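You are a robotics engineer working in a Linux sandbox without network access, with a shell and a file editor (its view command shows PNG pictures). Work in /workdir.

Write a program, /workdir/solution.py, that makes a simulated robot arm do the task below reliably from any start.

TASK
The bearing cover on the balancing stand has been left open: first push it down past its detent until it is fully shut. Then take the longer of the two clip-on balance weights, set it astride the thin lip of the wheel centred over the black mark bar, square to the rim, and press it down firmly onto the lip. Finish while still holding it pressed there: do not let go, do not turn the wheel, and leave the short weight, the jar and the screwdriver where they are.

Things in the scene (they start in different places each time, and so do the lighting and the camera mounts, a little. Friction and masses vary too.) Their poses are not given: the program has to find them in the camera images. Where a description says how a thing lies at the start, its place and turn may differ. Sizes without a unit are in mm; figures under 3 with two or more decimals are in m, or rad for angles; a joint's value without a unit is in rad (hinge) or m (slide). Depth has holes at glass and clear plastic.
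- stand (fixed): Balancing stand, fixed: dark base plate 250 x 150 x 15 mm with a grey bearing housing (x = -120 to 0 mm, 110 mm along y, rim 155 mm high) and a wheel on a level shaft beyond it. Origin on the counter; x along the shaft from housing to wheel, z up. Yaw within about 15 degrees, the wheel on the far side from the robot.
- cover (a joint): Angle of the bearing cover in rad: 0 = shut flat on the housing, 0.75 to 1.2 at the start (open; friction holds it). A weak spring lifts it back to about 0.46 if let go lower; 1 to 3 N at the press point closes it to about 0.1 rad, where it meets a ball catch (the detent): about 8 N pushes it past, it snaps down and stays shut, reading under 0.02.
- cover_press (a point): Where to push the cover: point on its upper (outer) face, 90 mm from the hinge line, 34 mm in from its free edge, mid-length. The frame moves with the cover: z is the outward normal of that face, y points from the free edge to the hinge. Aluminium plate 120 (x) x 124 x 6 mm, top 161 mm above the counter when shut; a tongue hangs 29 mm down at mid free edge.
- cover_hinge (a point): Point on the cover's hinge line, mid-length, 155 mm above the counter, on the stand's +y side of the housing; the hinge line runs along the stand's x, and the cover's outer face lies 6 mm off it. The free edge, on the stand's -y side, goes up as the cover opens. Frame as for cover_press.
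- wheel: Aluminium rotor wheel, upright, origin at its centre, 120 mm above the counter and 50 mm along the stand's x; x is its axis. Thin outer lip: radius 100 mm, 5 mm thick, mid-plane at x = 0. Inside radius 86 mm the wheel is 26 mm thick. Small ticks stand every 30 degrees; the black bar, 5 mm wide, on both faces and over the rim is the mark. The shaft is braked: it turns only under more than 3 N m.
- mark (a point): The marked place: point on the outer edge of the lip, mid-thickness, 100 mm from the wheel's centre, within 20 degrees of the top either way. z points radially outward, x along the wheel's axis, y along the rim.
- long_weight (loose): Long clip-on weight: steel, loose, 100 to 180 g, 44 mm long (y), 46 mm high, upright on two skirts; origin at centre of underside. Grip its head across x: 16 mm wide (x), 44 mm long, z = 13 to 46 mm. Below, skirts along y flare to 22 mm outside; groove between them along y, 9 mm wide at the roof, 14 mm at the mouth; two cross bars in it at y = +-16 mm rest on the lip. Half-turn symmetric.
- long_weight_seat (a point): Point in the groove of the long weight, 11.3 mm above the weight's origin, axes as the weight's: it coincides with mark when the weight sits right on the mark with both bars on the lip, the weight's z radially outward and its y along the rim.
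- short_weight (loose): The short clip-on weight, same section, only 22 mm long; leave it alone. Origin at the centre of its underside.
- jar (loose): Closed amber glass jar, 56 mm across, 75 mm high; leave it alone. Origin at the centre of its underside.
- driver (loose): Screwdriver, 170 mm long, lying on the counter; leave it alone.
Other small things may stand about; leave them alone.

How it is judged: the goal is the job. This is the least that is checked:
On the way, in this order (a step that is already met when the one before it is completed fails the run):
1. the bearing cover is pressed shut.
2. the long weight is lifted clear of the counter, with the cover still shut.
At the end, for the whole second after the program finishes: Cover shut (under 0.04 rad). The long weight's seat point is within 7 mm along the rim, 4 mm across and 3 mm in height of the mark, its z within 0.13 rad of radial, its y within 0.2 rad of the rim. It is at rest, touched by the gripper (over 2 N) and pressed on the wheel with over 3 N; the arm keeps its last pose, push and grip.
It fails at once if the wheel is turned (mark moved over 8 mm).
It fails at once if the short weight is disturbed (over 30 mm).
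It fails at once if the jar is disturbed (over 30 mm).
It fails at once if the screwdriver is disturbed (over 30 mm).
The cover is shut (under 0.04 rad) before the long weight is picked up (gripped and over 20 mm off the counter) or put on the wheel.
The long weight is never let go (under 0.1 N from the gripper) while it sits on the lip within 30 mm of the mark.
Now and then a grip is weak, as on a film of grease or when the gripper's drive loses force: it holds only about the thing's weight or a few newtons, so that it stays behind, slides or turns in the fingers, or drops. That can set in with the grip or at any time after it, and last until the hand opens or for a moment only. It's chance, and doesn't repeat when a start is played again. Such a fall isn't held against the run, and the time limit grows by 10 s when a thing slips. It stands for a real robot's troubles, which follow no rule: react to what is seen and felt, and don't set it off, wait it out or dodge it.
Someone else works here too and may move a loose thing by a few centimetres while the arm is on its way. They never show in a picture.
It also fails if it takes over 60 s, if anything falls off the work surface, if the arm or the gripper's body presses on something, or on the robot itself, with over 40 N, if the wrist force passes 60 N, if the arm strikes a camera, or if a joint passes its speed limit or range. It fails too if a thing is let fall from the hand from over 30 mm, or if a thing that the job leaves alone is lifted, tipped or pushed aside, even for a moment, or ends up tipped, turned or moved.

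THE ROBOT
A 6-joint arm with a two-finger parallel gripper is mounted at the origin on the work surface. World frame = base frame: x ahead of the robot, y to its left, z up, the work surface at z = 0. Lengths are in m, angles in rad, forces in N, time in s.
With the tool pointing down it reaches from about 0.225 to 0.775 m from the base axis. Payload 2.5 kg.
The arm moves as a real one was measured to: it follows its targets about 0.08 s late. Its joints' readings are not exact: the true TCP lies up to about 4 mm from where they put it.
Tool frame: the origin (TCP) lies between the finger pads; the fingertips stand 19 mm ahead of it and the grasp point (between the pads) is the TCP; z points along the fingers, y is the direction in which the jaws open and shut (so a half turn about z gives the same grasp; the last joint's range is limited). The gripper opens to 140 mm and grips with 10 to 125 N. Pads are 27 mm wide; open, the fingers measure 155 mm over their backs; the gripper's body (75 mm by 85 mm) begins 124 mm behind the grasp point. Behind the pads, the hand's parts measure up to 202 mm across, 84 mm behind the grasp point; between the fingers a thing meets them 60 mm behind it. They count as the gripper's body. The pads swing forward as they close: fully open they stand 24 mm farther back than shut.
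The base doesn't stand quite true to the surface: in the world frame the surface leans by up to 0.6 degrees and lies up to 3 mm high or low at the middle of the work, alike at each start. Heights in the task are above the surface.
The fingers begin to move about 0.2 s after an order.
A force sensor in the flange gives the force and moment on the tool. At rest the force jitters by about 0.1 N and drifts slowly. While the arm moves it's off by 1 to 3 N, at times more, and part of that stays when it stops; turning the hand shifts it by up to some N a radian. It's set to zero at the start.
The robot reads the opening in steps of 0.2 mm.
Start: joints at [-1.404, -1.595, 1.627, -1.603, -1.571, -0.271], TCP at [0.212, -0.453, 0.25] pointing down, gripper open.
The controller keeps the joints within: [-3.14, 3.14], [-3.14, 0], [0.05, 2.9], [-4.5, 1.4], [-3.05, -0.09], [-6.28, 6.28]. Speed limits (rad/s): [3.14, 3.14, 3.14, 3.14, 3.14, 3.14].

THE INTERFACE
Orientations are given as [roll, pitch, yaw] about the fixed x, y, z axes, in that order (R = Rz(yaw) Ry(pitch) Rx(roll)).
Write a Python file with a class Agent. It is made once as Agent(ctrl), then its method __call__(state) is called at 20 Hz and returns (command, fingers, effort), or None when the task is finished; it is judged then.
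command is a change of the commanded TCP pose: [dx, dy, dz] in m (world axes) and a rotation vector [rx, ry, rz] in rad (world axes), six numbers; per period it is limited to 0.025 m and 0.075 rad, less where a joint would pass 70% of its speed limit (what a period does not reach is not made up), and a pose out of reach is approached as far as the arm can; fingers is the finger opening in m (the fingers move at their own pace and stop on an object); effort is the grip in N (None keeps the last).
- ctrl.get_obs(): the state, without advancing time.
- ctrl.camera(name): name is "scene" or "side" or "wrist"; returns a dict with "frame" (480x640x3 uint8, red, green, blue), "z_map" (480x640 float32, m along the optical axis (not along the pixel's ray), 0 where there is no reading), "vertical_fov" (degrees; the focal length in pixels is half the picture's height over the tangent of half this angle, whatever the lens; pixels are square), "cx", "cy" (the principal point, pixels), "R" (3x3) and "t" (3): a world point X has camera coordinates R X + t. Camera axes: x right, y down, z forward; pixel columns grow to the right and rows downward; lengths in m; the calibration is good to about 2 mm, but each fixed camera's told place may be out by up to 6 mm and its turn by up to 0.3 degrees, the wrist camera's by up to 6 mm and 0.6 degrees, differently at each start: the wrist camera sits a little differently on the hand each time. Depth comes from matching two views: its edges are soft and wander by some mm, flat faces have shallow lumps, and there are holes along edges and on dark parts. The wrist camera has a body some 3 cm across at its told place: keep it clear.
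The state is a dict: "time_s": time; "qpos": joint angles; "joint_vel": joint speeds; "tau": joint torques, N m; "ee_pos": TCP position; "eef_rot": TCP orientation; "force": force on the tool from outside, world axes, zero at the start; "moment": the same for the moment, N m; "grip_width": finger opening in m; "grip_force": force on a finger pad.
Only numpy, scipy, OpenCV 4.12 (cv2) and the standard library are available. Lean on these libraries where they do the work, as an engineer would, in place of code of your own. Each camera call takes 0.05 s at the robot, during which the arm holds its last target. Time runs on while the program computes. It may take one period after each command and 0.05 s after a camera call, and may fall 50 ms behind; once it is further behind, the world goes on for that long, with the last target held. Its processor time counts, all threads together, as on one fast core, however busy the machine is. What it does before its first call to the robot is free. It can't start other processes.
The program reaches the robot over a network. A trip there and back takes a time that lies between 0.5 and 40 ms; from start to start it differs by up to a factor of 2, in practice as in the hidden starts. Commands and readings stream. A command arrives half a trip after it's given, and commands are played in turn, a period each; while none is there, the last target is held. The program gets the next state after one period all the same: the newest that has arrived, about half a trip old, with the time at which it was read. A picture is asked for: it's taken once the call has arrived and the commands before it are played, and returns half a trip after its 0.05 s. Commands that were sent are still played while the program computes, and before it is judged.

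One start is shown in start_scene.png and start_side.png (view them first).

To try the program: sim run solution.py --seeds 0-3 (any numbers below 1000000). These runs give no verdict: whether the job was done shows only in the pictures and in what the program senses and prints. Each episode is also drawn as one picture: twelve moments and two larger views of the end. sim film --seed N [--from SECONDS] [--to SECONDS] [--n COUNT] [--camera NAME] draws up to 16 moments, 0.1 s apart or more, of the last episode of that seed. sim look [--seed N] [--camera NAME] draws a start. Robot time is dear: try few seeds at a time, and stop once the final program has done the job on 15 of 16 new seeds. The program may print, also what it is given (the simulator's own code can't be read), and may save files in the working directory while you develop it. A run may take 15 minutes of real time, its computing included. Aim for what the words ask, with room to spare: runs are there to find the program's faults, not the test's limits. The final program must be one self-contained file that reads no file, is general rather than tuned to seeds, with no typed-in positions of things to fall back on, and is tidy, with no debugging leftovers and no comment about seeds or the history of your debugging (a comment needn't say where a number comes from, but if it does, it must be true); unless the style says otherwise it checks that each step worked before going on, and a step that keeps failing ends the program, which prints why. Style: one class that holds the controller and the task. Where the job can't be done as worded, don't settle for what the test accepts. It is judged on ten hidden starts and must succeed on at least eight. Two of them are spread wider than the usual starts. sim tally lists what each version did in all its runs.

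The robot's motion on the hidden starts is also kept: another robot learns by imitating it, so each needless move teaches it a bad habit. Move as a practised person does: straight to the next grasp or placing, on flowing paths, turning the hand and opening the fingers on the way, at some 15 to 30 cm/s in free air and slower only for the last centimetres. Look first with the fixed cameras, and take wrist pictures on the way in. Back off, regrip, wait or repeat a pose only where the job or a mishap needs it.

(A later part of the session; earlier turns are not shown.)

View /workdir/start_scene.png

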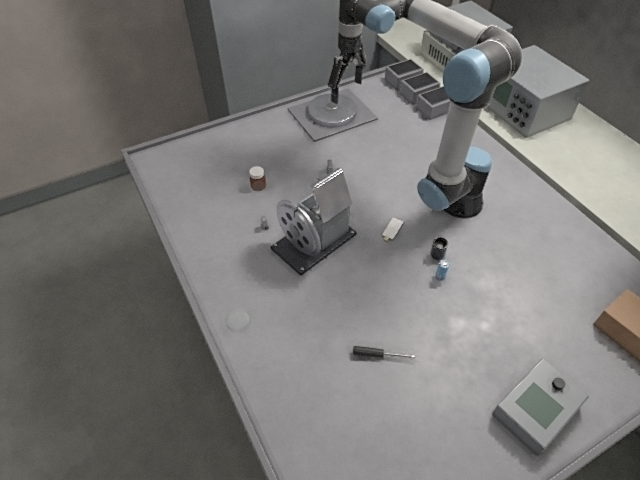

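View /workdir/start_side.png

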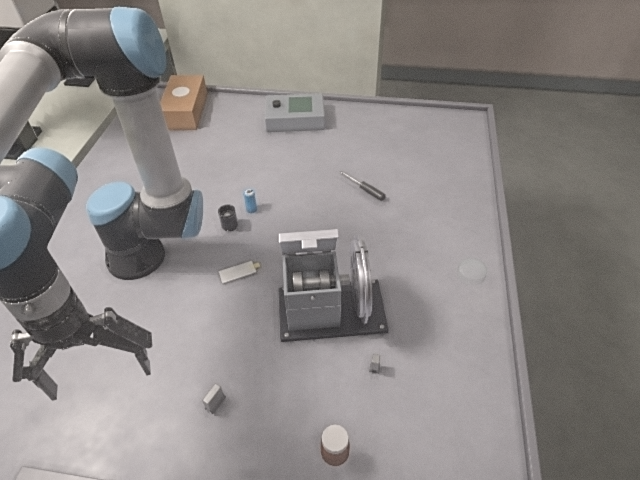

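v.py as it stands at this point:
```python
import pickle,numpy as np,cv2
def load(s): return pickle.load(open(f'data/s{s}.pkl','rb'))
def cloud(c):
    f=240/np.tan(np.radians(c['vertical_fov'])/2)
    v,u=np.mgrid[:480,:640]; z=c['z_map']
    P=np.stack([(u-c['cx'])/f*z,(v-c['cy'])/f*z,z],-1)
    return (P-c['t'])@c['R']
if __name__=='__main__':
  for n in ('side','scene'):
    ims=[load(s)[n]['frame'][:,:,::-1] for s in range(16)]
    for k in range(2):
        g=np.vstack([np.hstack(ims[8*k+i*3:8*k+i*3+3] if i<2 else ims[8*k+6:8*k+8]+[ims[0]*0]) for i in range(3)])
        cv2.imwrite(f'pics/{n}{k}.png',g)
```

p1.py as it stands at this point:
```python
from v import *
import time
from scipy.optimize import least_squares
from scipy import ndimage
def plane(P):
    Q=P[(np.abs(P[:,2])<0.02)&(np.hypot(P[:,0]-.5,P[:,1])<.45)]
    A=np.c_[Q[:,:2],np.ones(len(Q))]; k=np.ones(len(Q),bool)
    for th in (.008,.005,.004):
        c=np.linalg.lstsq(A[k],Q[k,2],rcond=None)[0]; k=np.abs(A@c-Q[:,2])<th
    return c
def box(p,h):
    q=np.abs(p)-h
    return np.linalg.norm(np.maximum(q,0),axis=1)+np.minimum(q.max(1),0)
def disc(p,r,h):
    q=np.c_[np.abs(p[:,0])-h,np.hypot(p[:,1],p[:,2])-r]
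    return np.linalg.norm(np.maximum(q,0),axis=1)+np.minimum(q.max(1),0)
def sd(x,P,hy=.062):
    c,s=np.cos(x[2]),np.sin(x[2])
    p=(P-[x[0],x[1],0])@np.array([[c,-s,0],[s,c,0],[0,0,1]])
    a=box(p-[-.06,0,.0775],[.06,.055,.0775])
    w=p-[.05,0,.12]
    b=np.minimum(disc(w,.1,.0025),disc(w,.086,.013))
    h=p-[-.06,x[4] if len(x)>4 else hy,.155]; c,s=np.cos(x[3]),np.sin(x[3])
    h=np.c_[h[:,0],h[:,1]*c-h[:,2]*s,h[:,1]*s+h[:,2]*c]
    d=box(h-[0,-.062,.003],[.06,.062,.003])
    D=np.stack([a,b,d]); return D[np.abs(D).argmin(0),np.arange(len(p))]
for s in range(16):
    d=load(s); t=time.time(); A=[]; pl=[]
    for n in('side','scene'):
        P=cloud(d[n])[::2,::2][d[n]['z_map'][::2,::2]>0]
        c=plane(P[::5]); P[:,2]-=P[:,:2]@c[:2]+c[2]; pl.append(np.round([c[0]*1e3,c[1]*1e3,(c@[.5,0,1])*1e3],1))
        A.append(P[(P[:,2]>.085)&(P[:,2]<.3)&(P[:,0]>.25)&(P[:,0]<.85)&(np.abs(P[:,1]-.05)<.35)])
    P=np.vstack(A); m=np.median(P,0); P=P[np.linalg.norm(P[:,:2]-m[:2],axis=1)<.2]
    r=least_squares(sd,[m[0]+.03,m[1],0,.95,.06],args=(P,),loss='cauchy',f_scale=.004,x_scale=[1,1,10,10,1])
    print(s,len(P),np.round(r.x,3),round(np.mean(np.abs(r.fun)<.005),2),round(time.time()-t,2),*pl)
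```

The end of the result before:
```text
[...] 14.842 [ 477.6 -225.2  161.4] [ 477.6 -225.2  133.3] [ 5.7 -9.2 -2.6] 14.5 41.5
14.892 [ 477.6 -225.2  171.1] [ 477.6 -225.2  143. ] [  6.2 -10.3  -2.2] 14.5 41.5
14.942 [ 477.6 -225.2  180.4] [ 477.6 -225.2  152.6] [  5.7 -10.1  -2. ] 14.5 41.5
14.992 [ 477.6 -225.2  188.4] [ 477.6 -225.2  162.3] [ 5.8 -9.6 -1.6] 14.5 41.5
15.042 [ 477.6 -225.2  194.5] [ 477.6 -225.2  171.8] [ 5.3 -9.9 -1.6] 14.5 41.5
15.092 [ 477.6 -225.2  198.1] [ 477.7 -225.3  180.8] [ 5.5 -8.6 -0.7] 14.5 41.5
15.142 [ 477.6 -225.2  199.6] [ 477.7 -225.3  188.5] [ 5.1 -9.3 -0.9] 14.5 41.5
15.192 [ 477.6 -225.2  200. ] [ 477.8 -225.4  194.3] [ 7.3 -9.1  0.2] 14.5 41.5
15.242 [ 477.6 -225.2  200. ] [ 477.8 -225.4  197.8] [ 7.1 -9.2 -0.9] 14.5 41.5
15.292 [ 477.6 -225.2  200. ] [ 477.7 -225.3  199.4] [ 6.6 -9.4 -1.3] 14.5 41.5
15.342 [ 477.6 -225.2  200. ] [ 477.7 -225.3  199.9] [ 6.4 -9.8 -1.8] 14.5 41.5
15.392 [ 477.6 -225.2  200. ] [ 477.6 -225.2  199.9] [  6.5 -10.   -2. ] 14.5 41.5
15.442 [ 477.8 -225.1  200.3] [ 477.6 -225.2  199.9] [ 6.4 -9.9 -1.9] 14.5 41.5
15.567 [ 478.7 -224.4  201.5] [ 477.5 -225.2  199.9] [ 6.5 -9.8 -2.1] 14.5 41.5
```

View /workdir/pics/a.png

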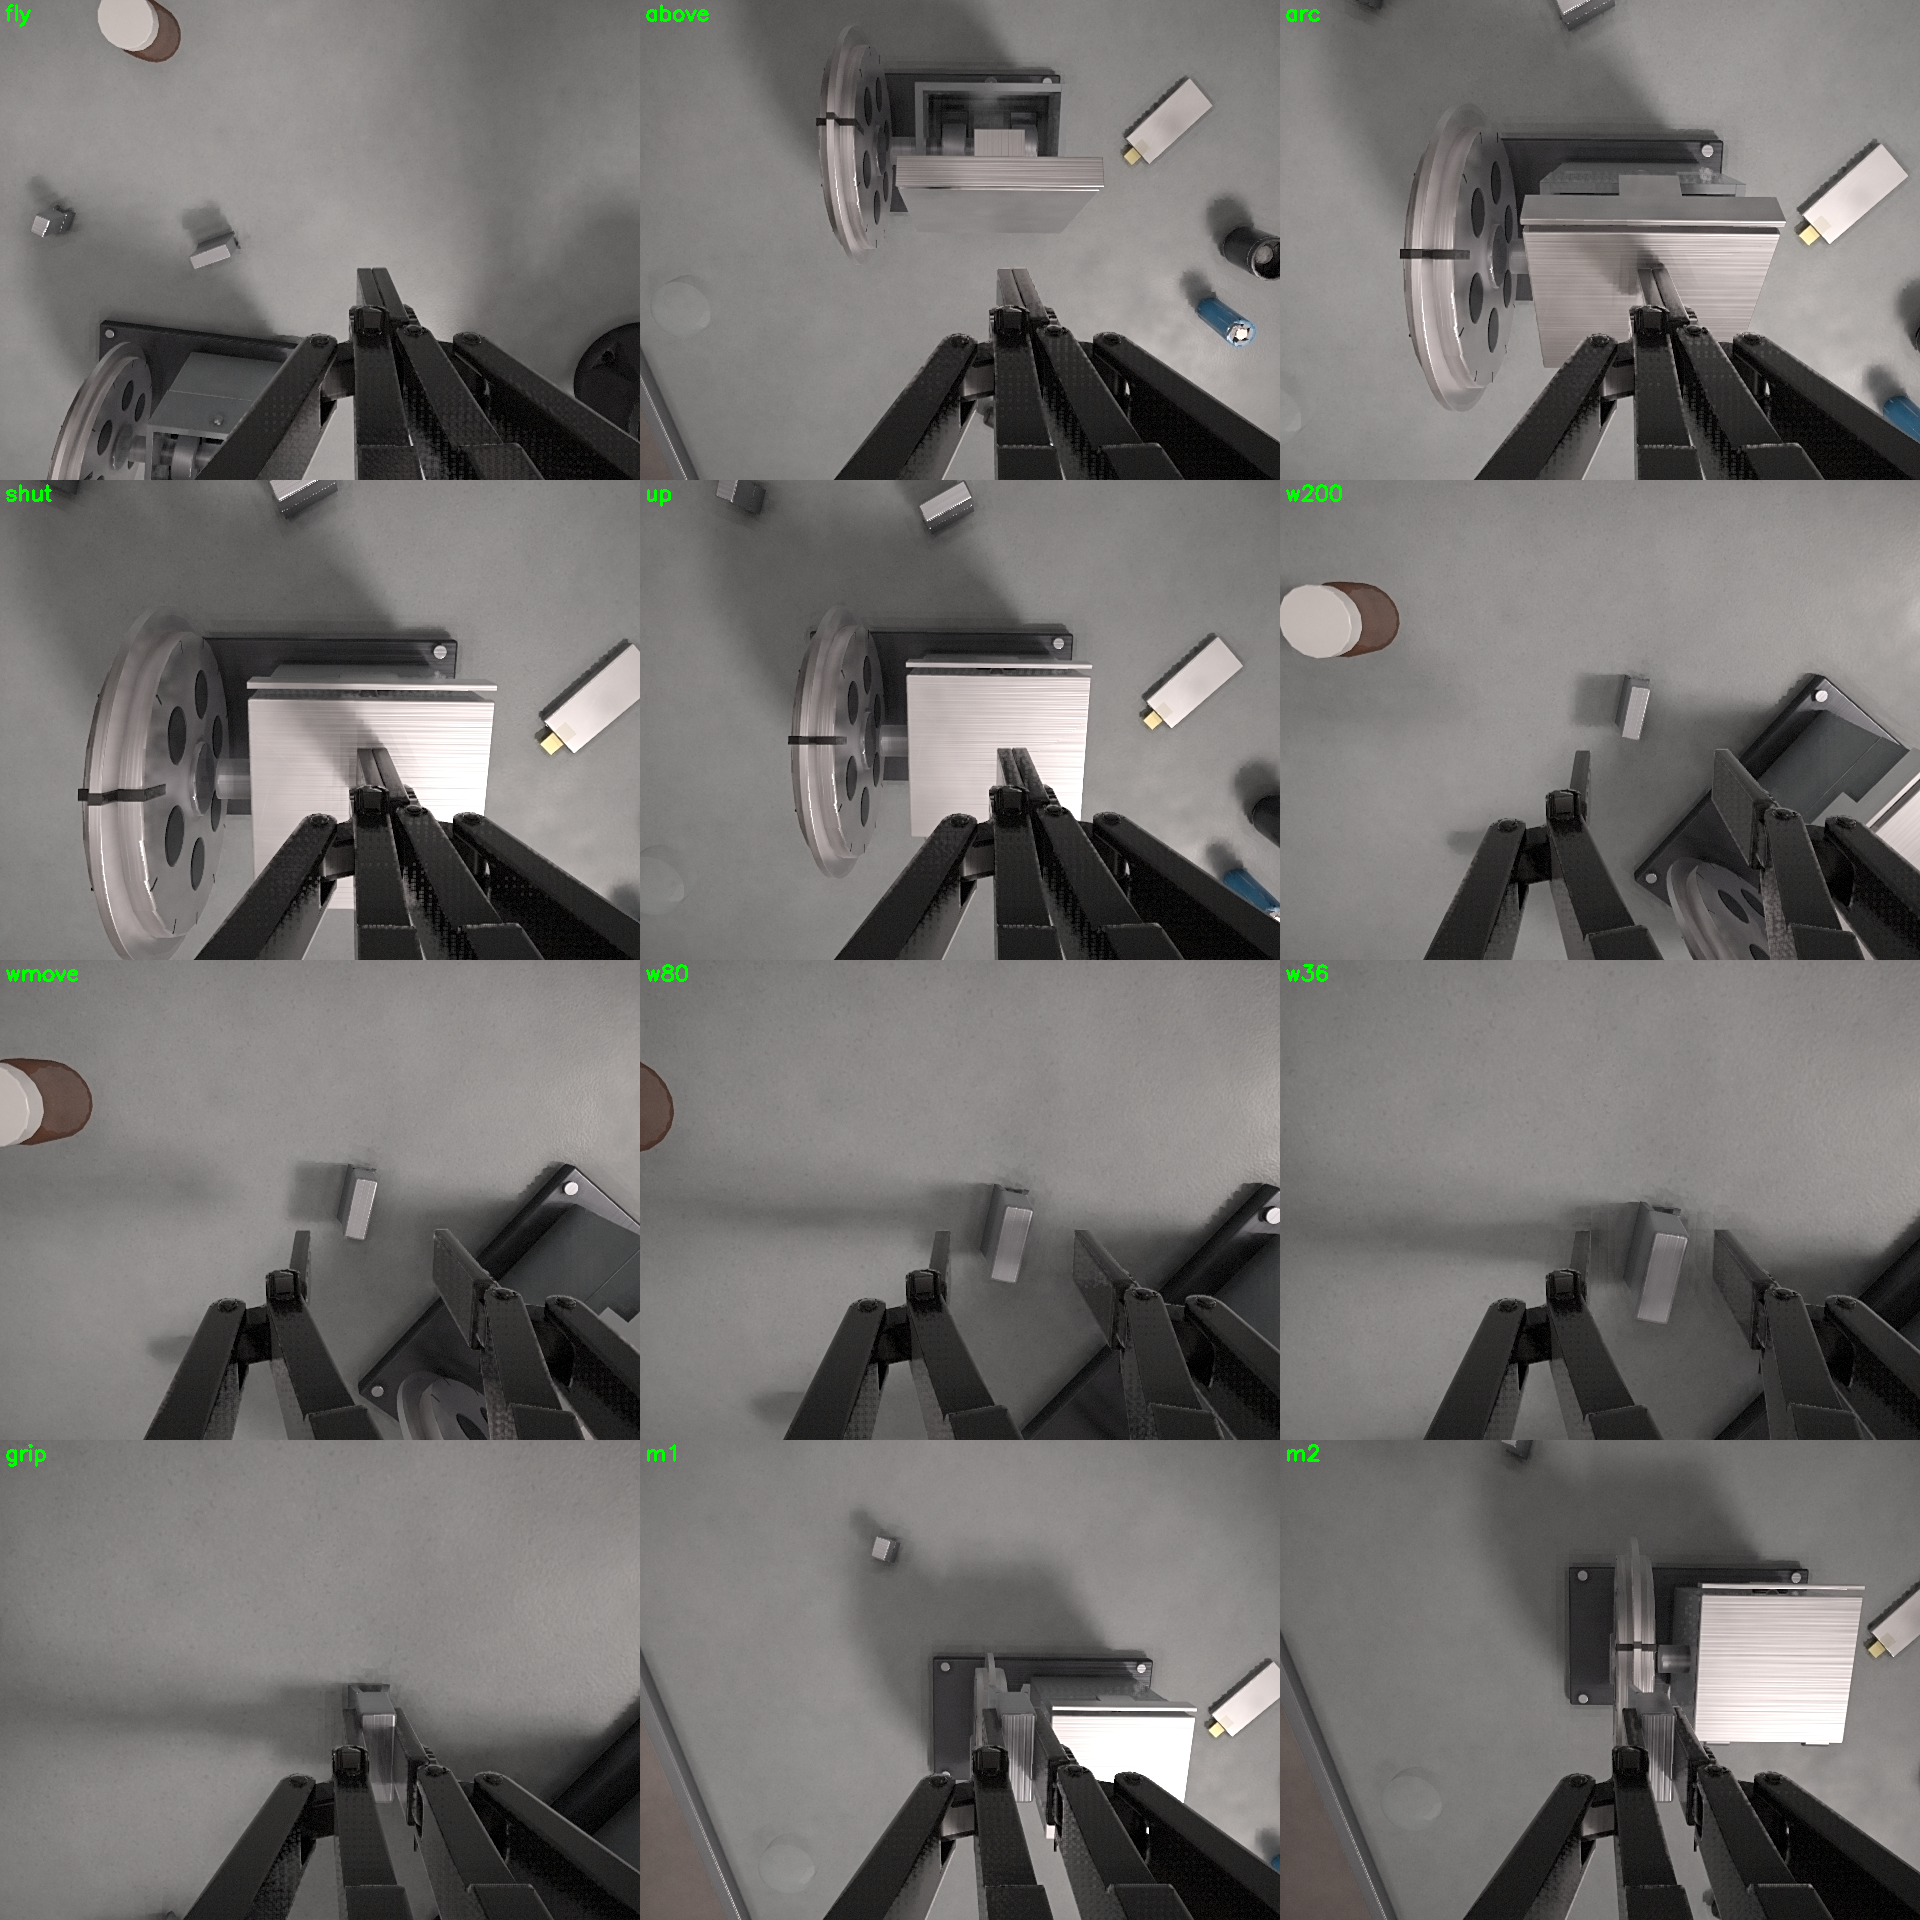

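```bash
cd /workdir; cat > v4.py <<'E'
from v import *
from scipy.spatial.transform import Rotation as Rot
log,pics=pickle.load(open('data/x0.pkl','rb'))
def hm(c,lo,hi):
    P=cloud(c); h=np.clip((P[...,2]-lo)/(hi-lo),0,1)
    im=cv2.applyColorMap((h*255).astype(np.uint8),cv2.COLORMAP_TURBO); im[c['z_map']==0]=0
    return im
def crop(im,x,y,w,h,k): return cv2.resize(im[y:y+h,x:x+w],None,fx=k,fy=k,interpolation=cv2.INTER_NEAREST)
rows=[]
for items in ([('up',110,200,.15,.25),('m3',270,170,.17,.30)],[('w120',260,170,-.005,.06),('w36',270,220,-.005,.07)],[('lift',270,220,.16,.23),('shut',290,230,.15,.23)]):
    r=[]
    for n,x,y,lo,hi in items:
        c=pics[n]; r+= [crop(c['frame'][...,::-1],x,y,160,180,3),crop(hm(c,lo,hi),x,y,160,180,3)]
    rows.append(np.hstack(r))
cv2.imwrite('pics/a.png',np.vstack(rows))
np.set_printoptions(precision=2,suppress=True)
for n,c in pics.items():
    if n in('stand','side','scene'): continue
    st=c['st']; R=Rot.from_euler('xyz',st['eef_rot']).as_matrix()
    print(n,c['st0']['time_s'],st['time_s'],R.T@(-c['R'].T@c['t']-st['ee_pos'])*1e3,Rot.from_matrix(c['R']@R).as_rotvec(degrees=True))
E
python3 v4.py
```

View /workdir/pics/a.png

```text
start 0.0 0.2083 [  78.38  -21.32 -204.91] [ 10.62  10.67 -89.52]
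fly 1.4833 1.5667 [  88.32  -18.97 -201.19] [ 10.76  10.48 -88.01]
above 3.2167 3.2917 [  78.36  -21.33 -204.88] [ 10.62  10.67 -89.51]
arc 4.8417 4.9167 [  76.06  -21.34 -208.97] [ 10.61  10.7  -89.51]
shut 7.3667 7.45 [  78.38  -21.32 -204.9 ] [ 10.62  10.67 -89.52]
up 8.4 8.475 [  78.38  -21.32 -204.92] [ 10.62  10.68 -89.52]
w200 9.825 9.9 [  78.4   -21.33 -204.88] [ 10.62  10.67 -89.52]
wmove 10.45 10.5333 [  78.32  -21.42 -212.28] [ 10.6   10.73 -89.51]
w120 11.0333 11.1083 [  78.39  -21.32 -204.89] [ 10.62  10.67 -89.52]
w80 11.9083 11.9833 [  78.38  -21.32 -204.89] [ 10.62  10.67 -89.52]
w36 12.9333 13.0167 [  78.38  -21.32 -204.89] [ 10.62  10.67 -89.52]
grip 14.0167 14.0917 [  78.38  -21.32 -204.9 ] [ 10.62  10.68 -89.52]
lift 15.4417 15.5167 [  78.38  -21.32 -204.92] [ 10.62  10.68 -89.52]
m1 16.8667 16.95 [  78.38  -21.32 -204.9 ] [ 10.62  10.68 -89.52]
m2 17.9 17.975 [  78.36  -21.32 -204.9 ] [ 10.62  10.68 -89.51]
m3 18.675 18.75 [  78.39  -21.32 -204.88] [ 10.62  10.67 -89.52]
```

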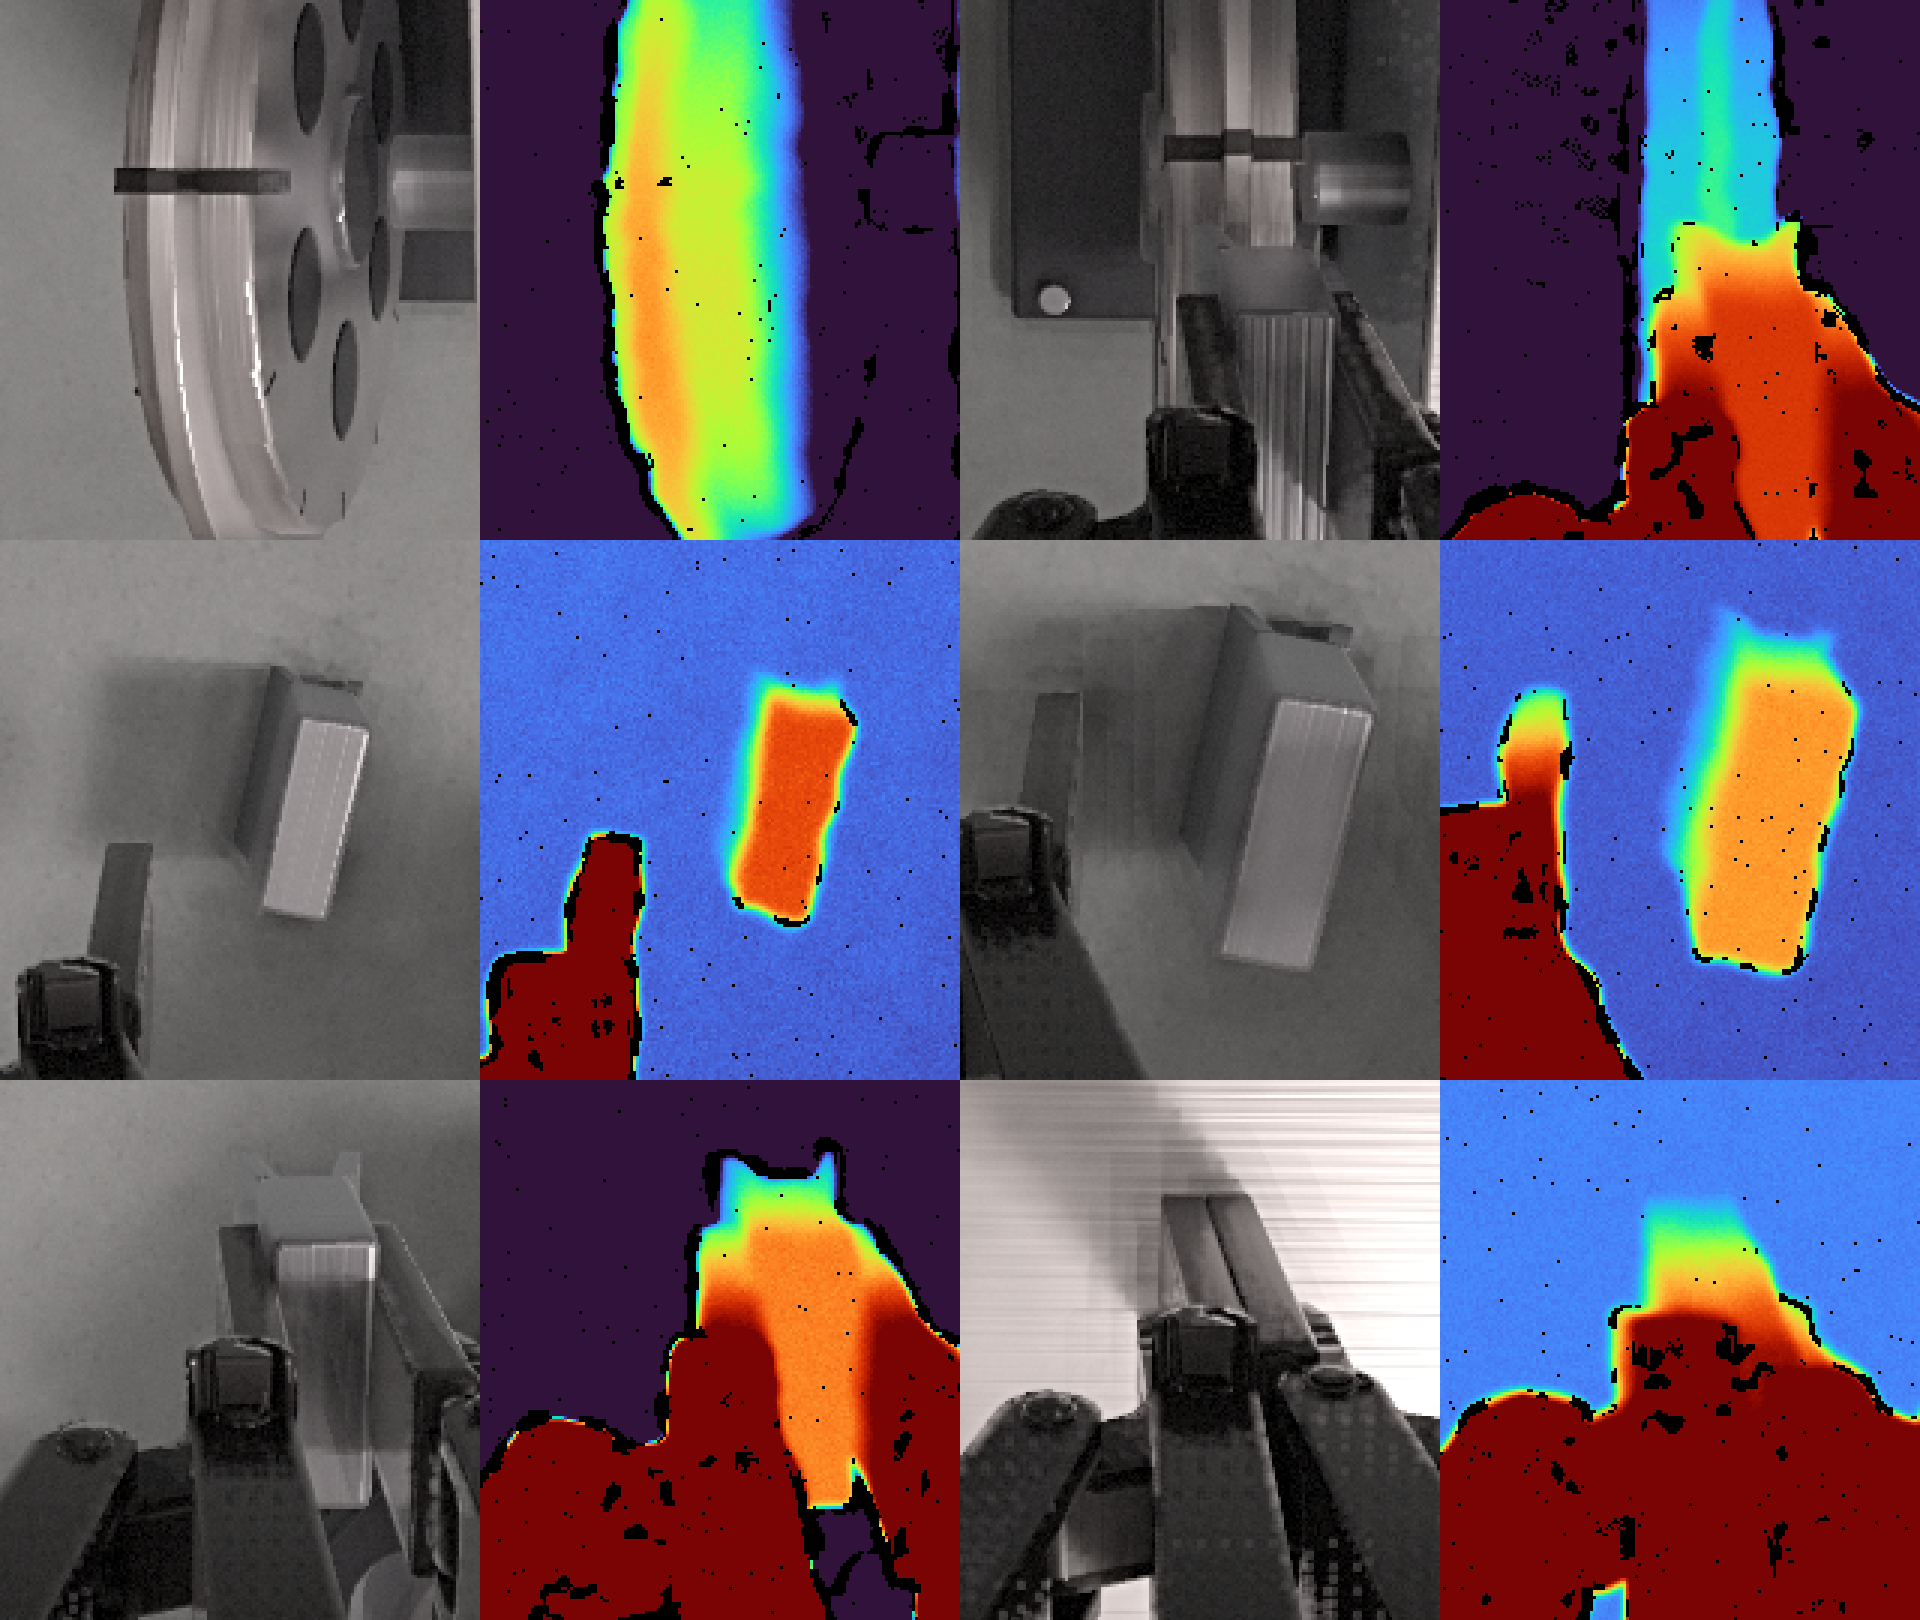

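```bash
cd /workdir; cat > p3.py <<'E'
from v import *
import time
from scipy.spatial.transform import Rotation as Rot
exec(open('p1.py').read().split('for s in range')[0])
np.set_printoptions(precision=2,suppress=True,linewidth=150)
log,pics=pickle.load(open('data/x0.pkl','rb'))
def tool(c,st):
    R=Rot.from_euler('xyz',st['eef_rot']).as_matrix()
    return (cloud(c)[c['z_map']>0]-st['ee_pos'])@R
def scat(P,a,b,lim):
    im=np.full((400,400,3),255,np.uint8)
    for k in range(-200,200,10):
        u=int((k-lim[0])*5); v=int((k-lim[1])*5)
        cv2.line(im,(u,0),(u,400),(200,200,200) if k else (0,0,255)); cv2.line(im,(0,v),(400,v),(200,200,200) if k else (0,0,255))
    u=((P[:,a]*1e3-lim[0])*5).astype(int); v=((P[:,b]*1e3-lim[1])*5).astype(int); k=(u>=0)&(u<400)&(v>=0)&(v<400)
    im[v[k],u[k]]=0; return im
rows=[]
for s in (0,1):
    d=load(s); P=tool(d['wrist'],d['st']); P=P[(P[:,2]>-.06)&(P[:,2]<.03)]
    rows.append(np.hstack([scat(P[P[:,1]<0],0,1,(-40,-110)),scat(P[P[:,1]>0],0,1,(-40,30)),scat(P[P[:,1]<0],0,2,(-40,-60)),scat(P[P[:,1]>0],0,2,(-40,-60))]))
r=[]
for n in('up','lift'):
    c=pics[n]; P=tool(c,c['st']); P=P[(P[:,2]>-.03)&(P[:,2]<.05)&(np.abs(P[:,1])<.03)]
    r+=[scat(P,0,1,(-40,-40)),scat(P,0,2,(-40,-40))]
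rows.append(np.hstack(r)); cv2.imwrite('pics/a.png',np.vstack(rows))
c=pics['shut']; P=tool(c,c['st']); k=(np.abs(P[:,2]-.019)<.012)&(np.abs(P[:,1])<.045)&(np.abs(P[:,1])>.025)&(np.abs(P[:,0])<.02); print('cover z',np.median(P[k,2]))
for n in ('w200','wmove','w120','w80','w36'):
    c=pics[n]; P=cloud(c)[c['z_map']>0]; r=np.hypot(P[:,0]-.478,P[:,1]+.225)
    z0=np.median(P[(r<.06)&(P[:,2]<.015),2]); Q=P[(r<.034)&(P[:,2]>z0+.042)&(P[:,2]<z0+.05)]
    print(n,round(z0*1e3,1),Q.mean(0)*1e3,cv2.minAreaRect((Q[:,:2]*1e3).astype(np.float32)))
def wsd(x,P):
    c,s=np.cos(x[3]),np.sin(x[3]); w=(P-x[:3])@np.array([[c,-s,0],[s,c,0],[0,0,1]])
    return np.minimum(disc(w,.1,.0025),disc(w,.086,.013))
S=pics['stand']; x0=np.r_[S[0]+.05*np.cos(S[2]),S[1]+.05*np.sin(S[2]),.12,S[2]]; print(x0*1e3)
for n in('fly','above','arc','shut','up','m1','m2','m3'):
    c=pics[n]; P=cloud(c)[::3,::3][c['z_map'][::3,::3]>0]; P=P[(wsd(x0,P)<.012)&(P[:,2]>.13)]
    t=time.time(); r=least_squares(wsd,x0,args=(P,),loss='cauchy',f_scale=.001,x_scale=[1,1,1,10],xtol=1e-4,ftol=1e-4)
    print(n,len(P),r.x*1e3,np.median(np.abs(r.fun))*1e3,r.nfev,time.time()-t)
E
python3 p3.py
```

View /workdir/pics/a.png

```text
cover z 0.01632215549634409
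w200 3.3 [ 479.85 -224.21   48.72] ((480.6789245605469, -224.07582092285156), (43.58598709106445, 15.302400588989258), 12.306796073913574)
wmove 3.1 [ 478.83 -223.59   48.57] ((480.09783935546875, -222.43157958984375), (42.964717864990234, 15.181724548339844), 15.779003143310547)
w120 3.2 [ 478.66 -223.24   48.56] ((482.51849365234375, -232.36561584472656), (42.59239959716797, 35.288047790527344), 13.293173789978027)
w80 3.2 [ 479.64 -222.7    48.57] ((482.9325866699219, -235.3017578125), (44.064422607421875, 42.54182815551758), 13.37028694152832)
w36 3.2 [ 478.05 -220.79   48.63] ((480.7760009765625, -221.20883178710938), (44.85546112060547, 63.9510383605957), 34.53620147705078)
[ 590.4   -60.11  120.   -230.74]
fly 647 [ 589.19  -57.82  122.05 -236.62] 0.7308406743395408 7 0.0072784423828125
above 1251 [ 592.3   -61.19  122.62 -238.88] 0.5833861332913258 6 0.008204460144042969
arc 2429 [ 590.97  -59.83  121.82 -236.62] 0.46065736183158523 6 0.012942075729370117
shut 3657 [ 590.66  -59.54  121.56 -237.28] 0.4133477013747366 6 0.016947269439697266
up 1776 [ 591.31  -59.99  122.02 -239.16] 0.5438492810262768 6 0.009779214859008789
m1 88 [ 591.3   -59.72  123.16 -232.3 ] 0.613774178635132 6 0.0031096935272216797
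m2 615 [ 592.66  -60.22  122.37 -247.1 ] 0.6093128453149182 6 0.005062580108642578
m3 730 [ 592.09  -59.83  122.42 -243.62] 0.5197796306967123 6 0.005181550979614258
```

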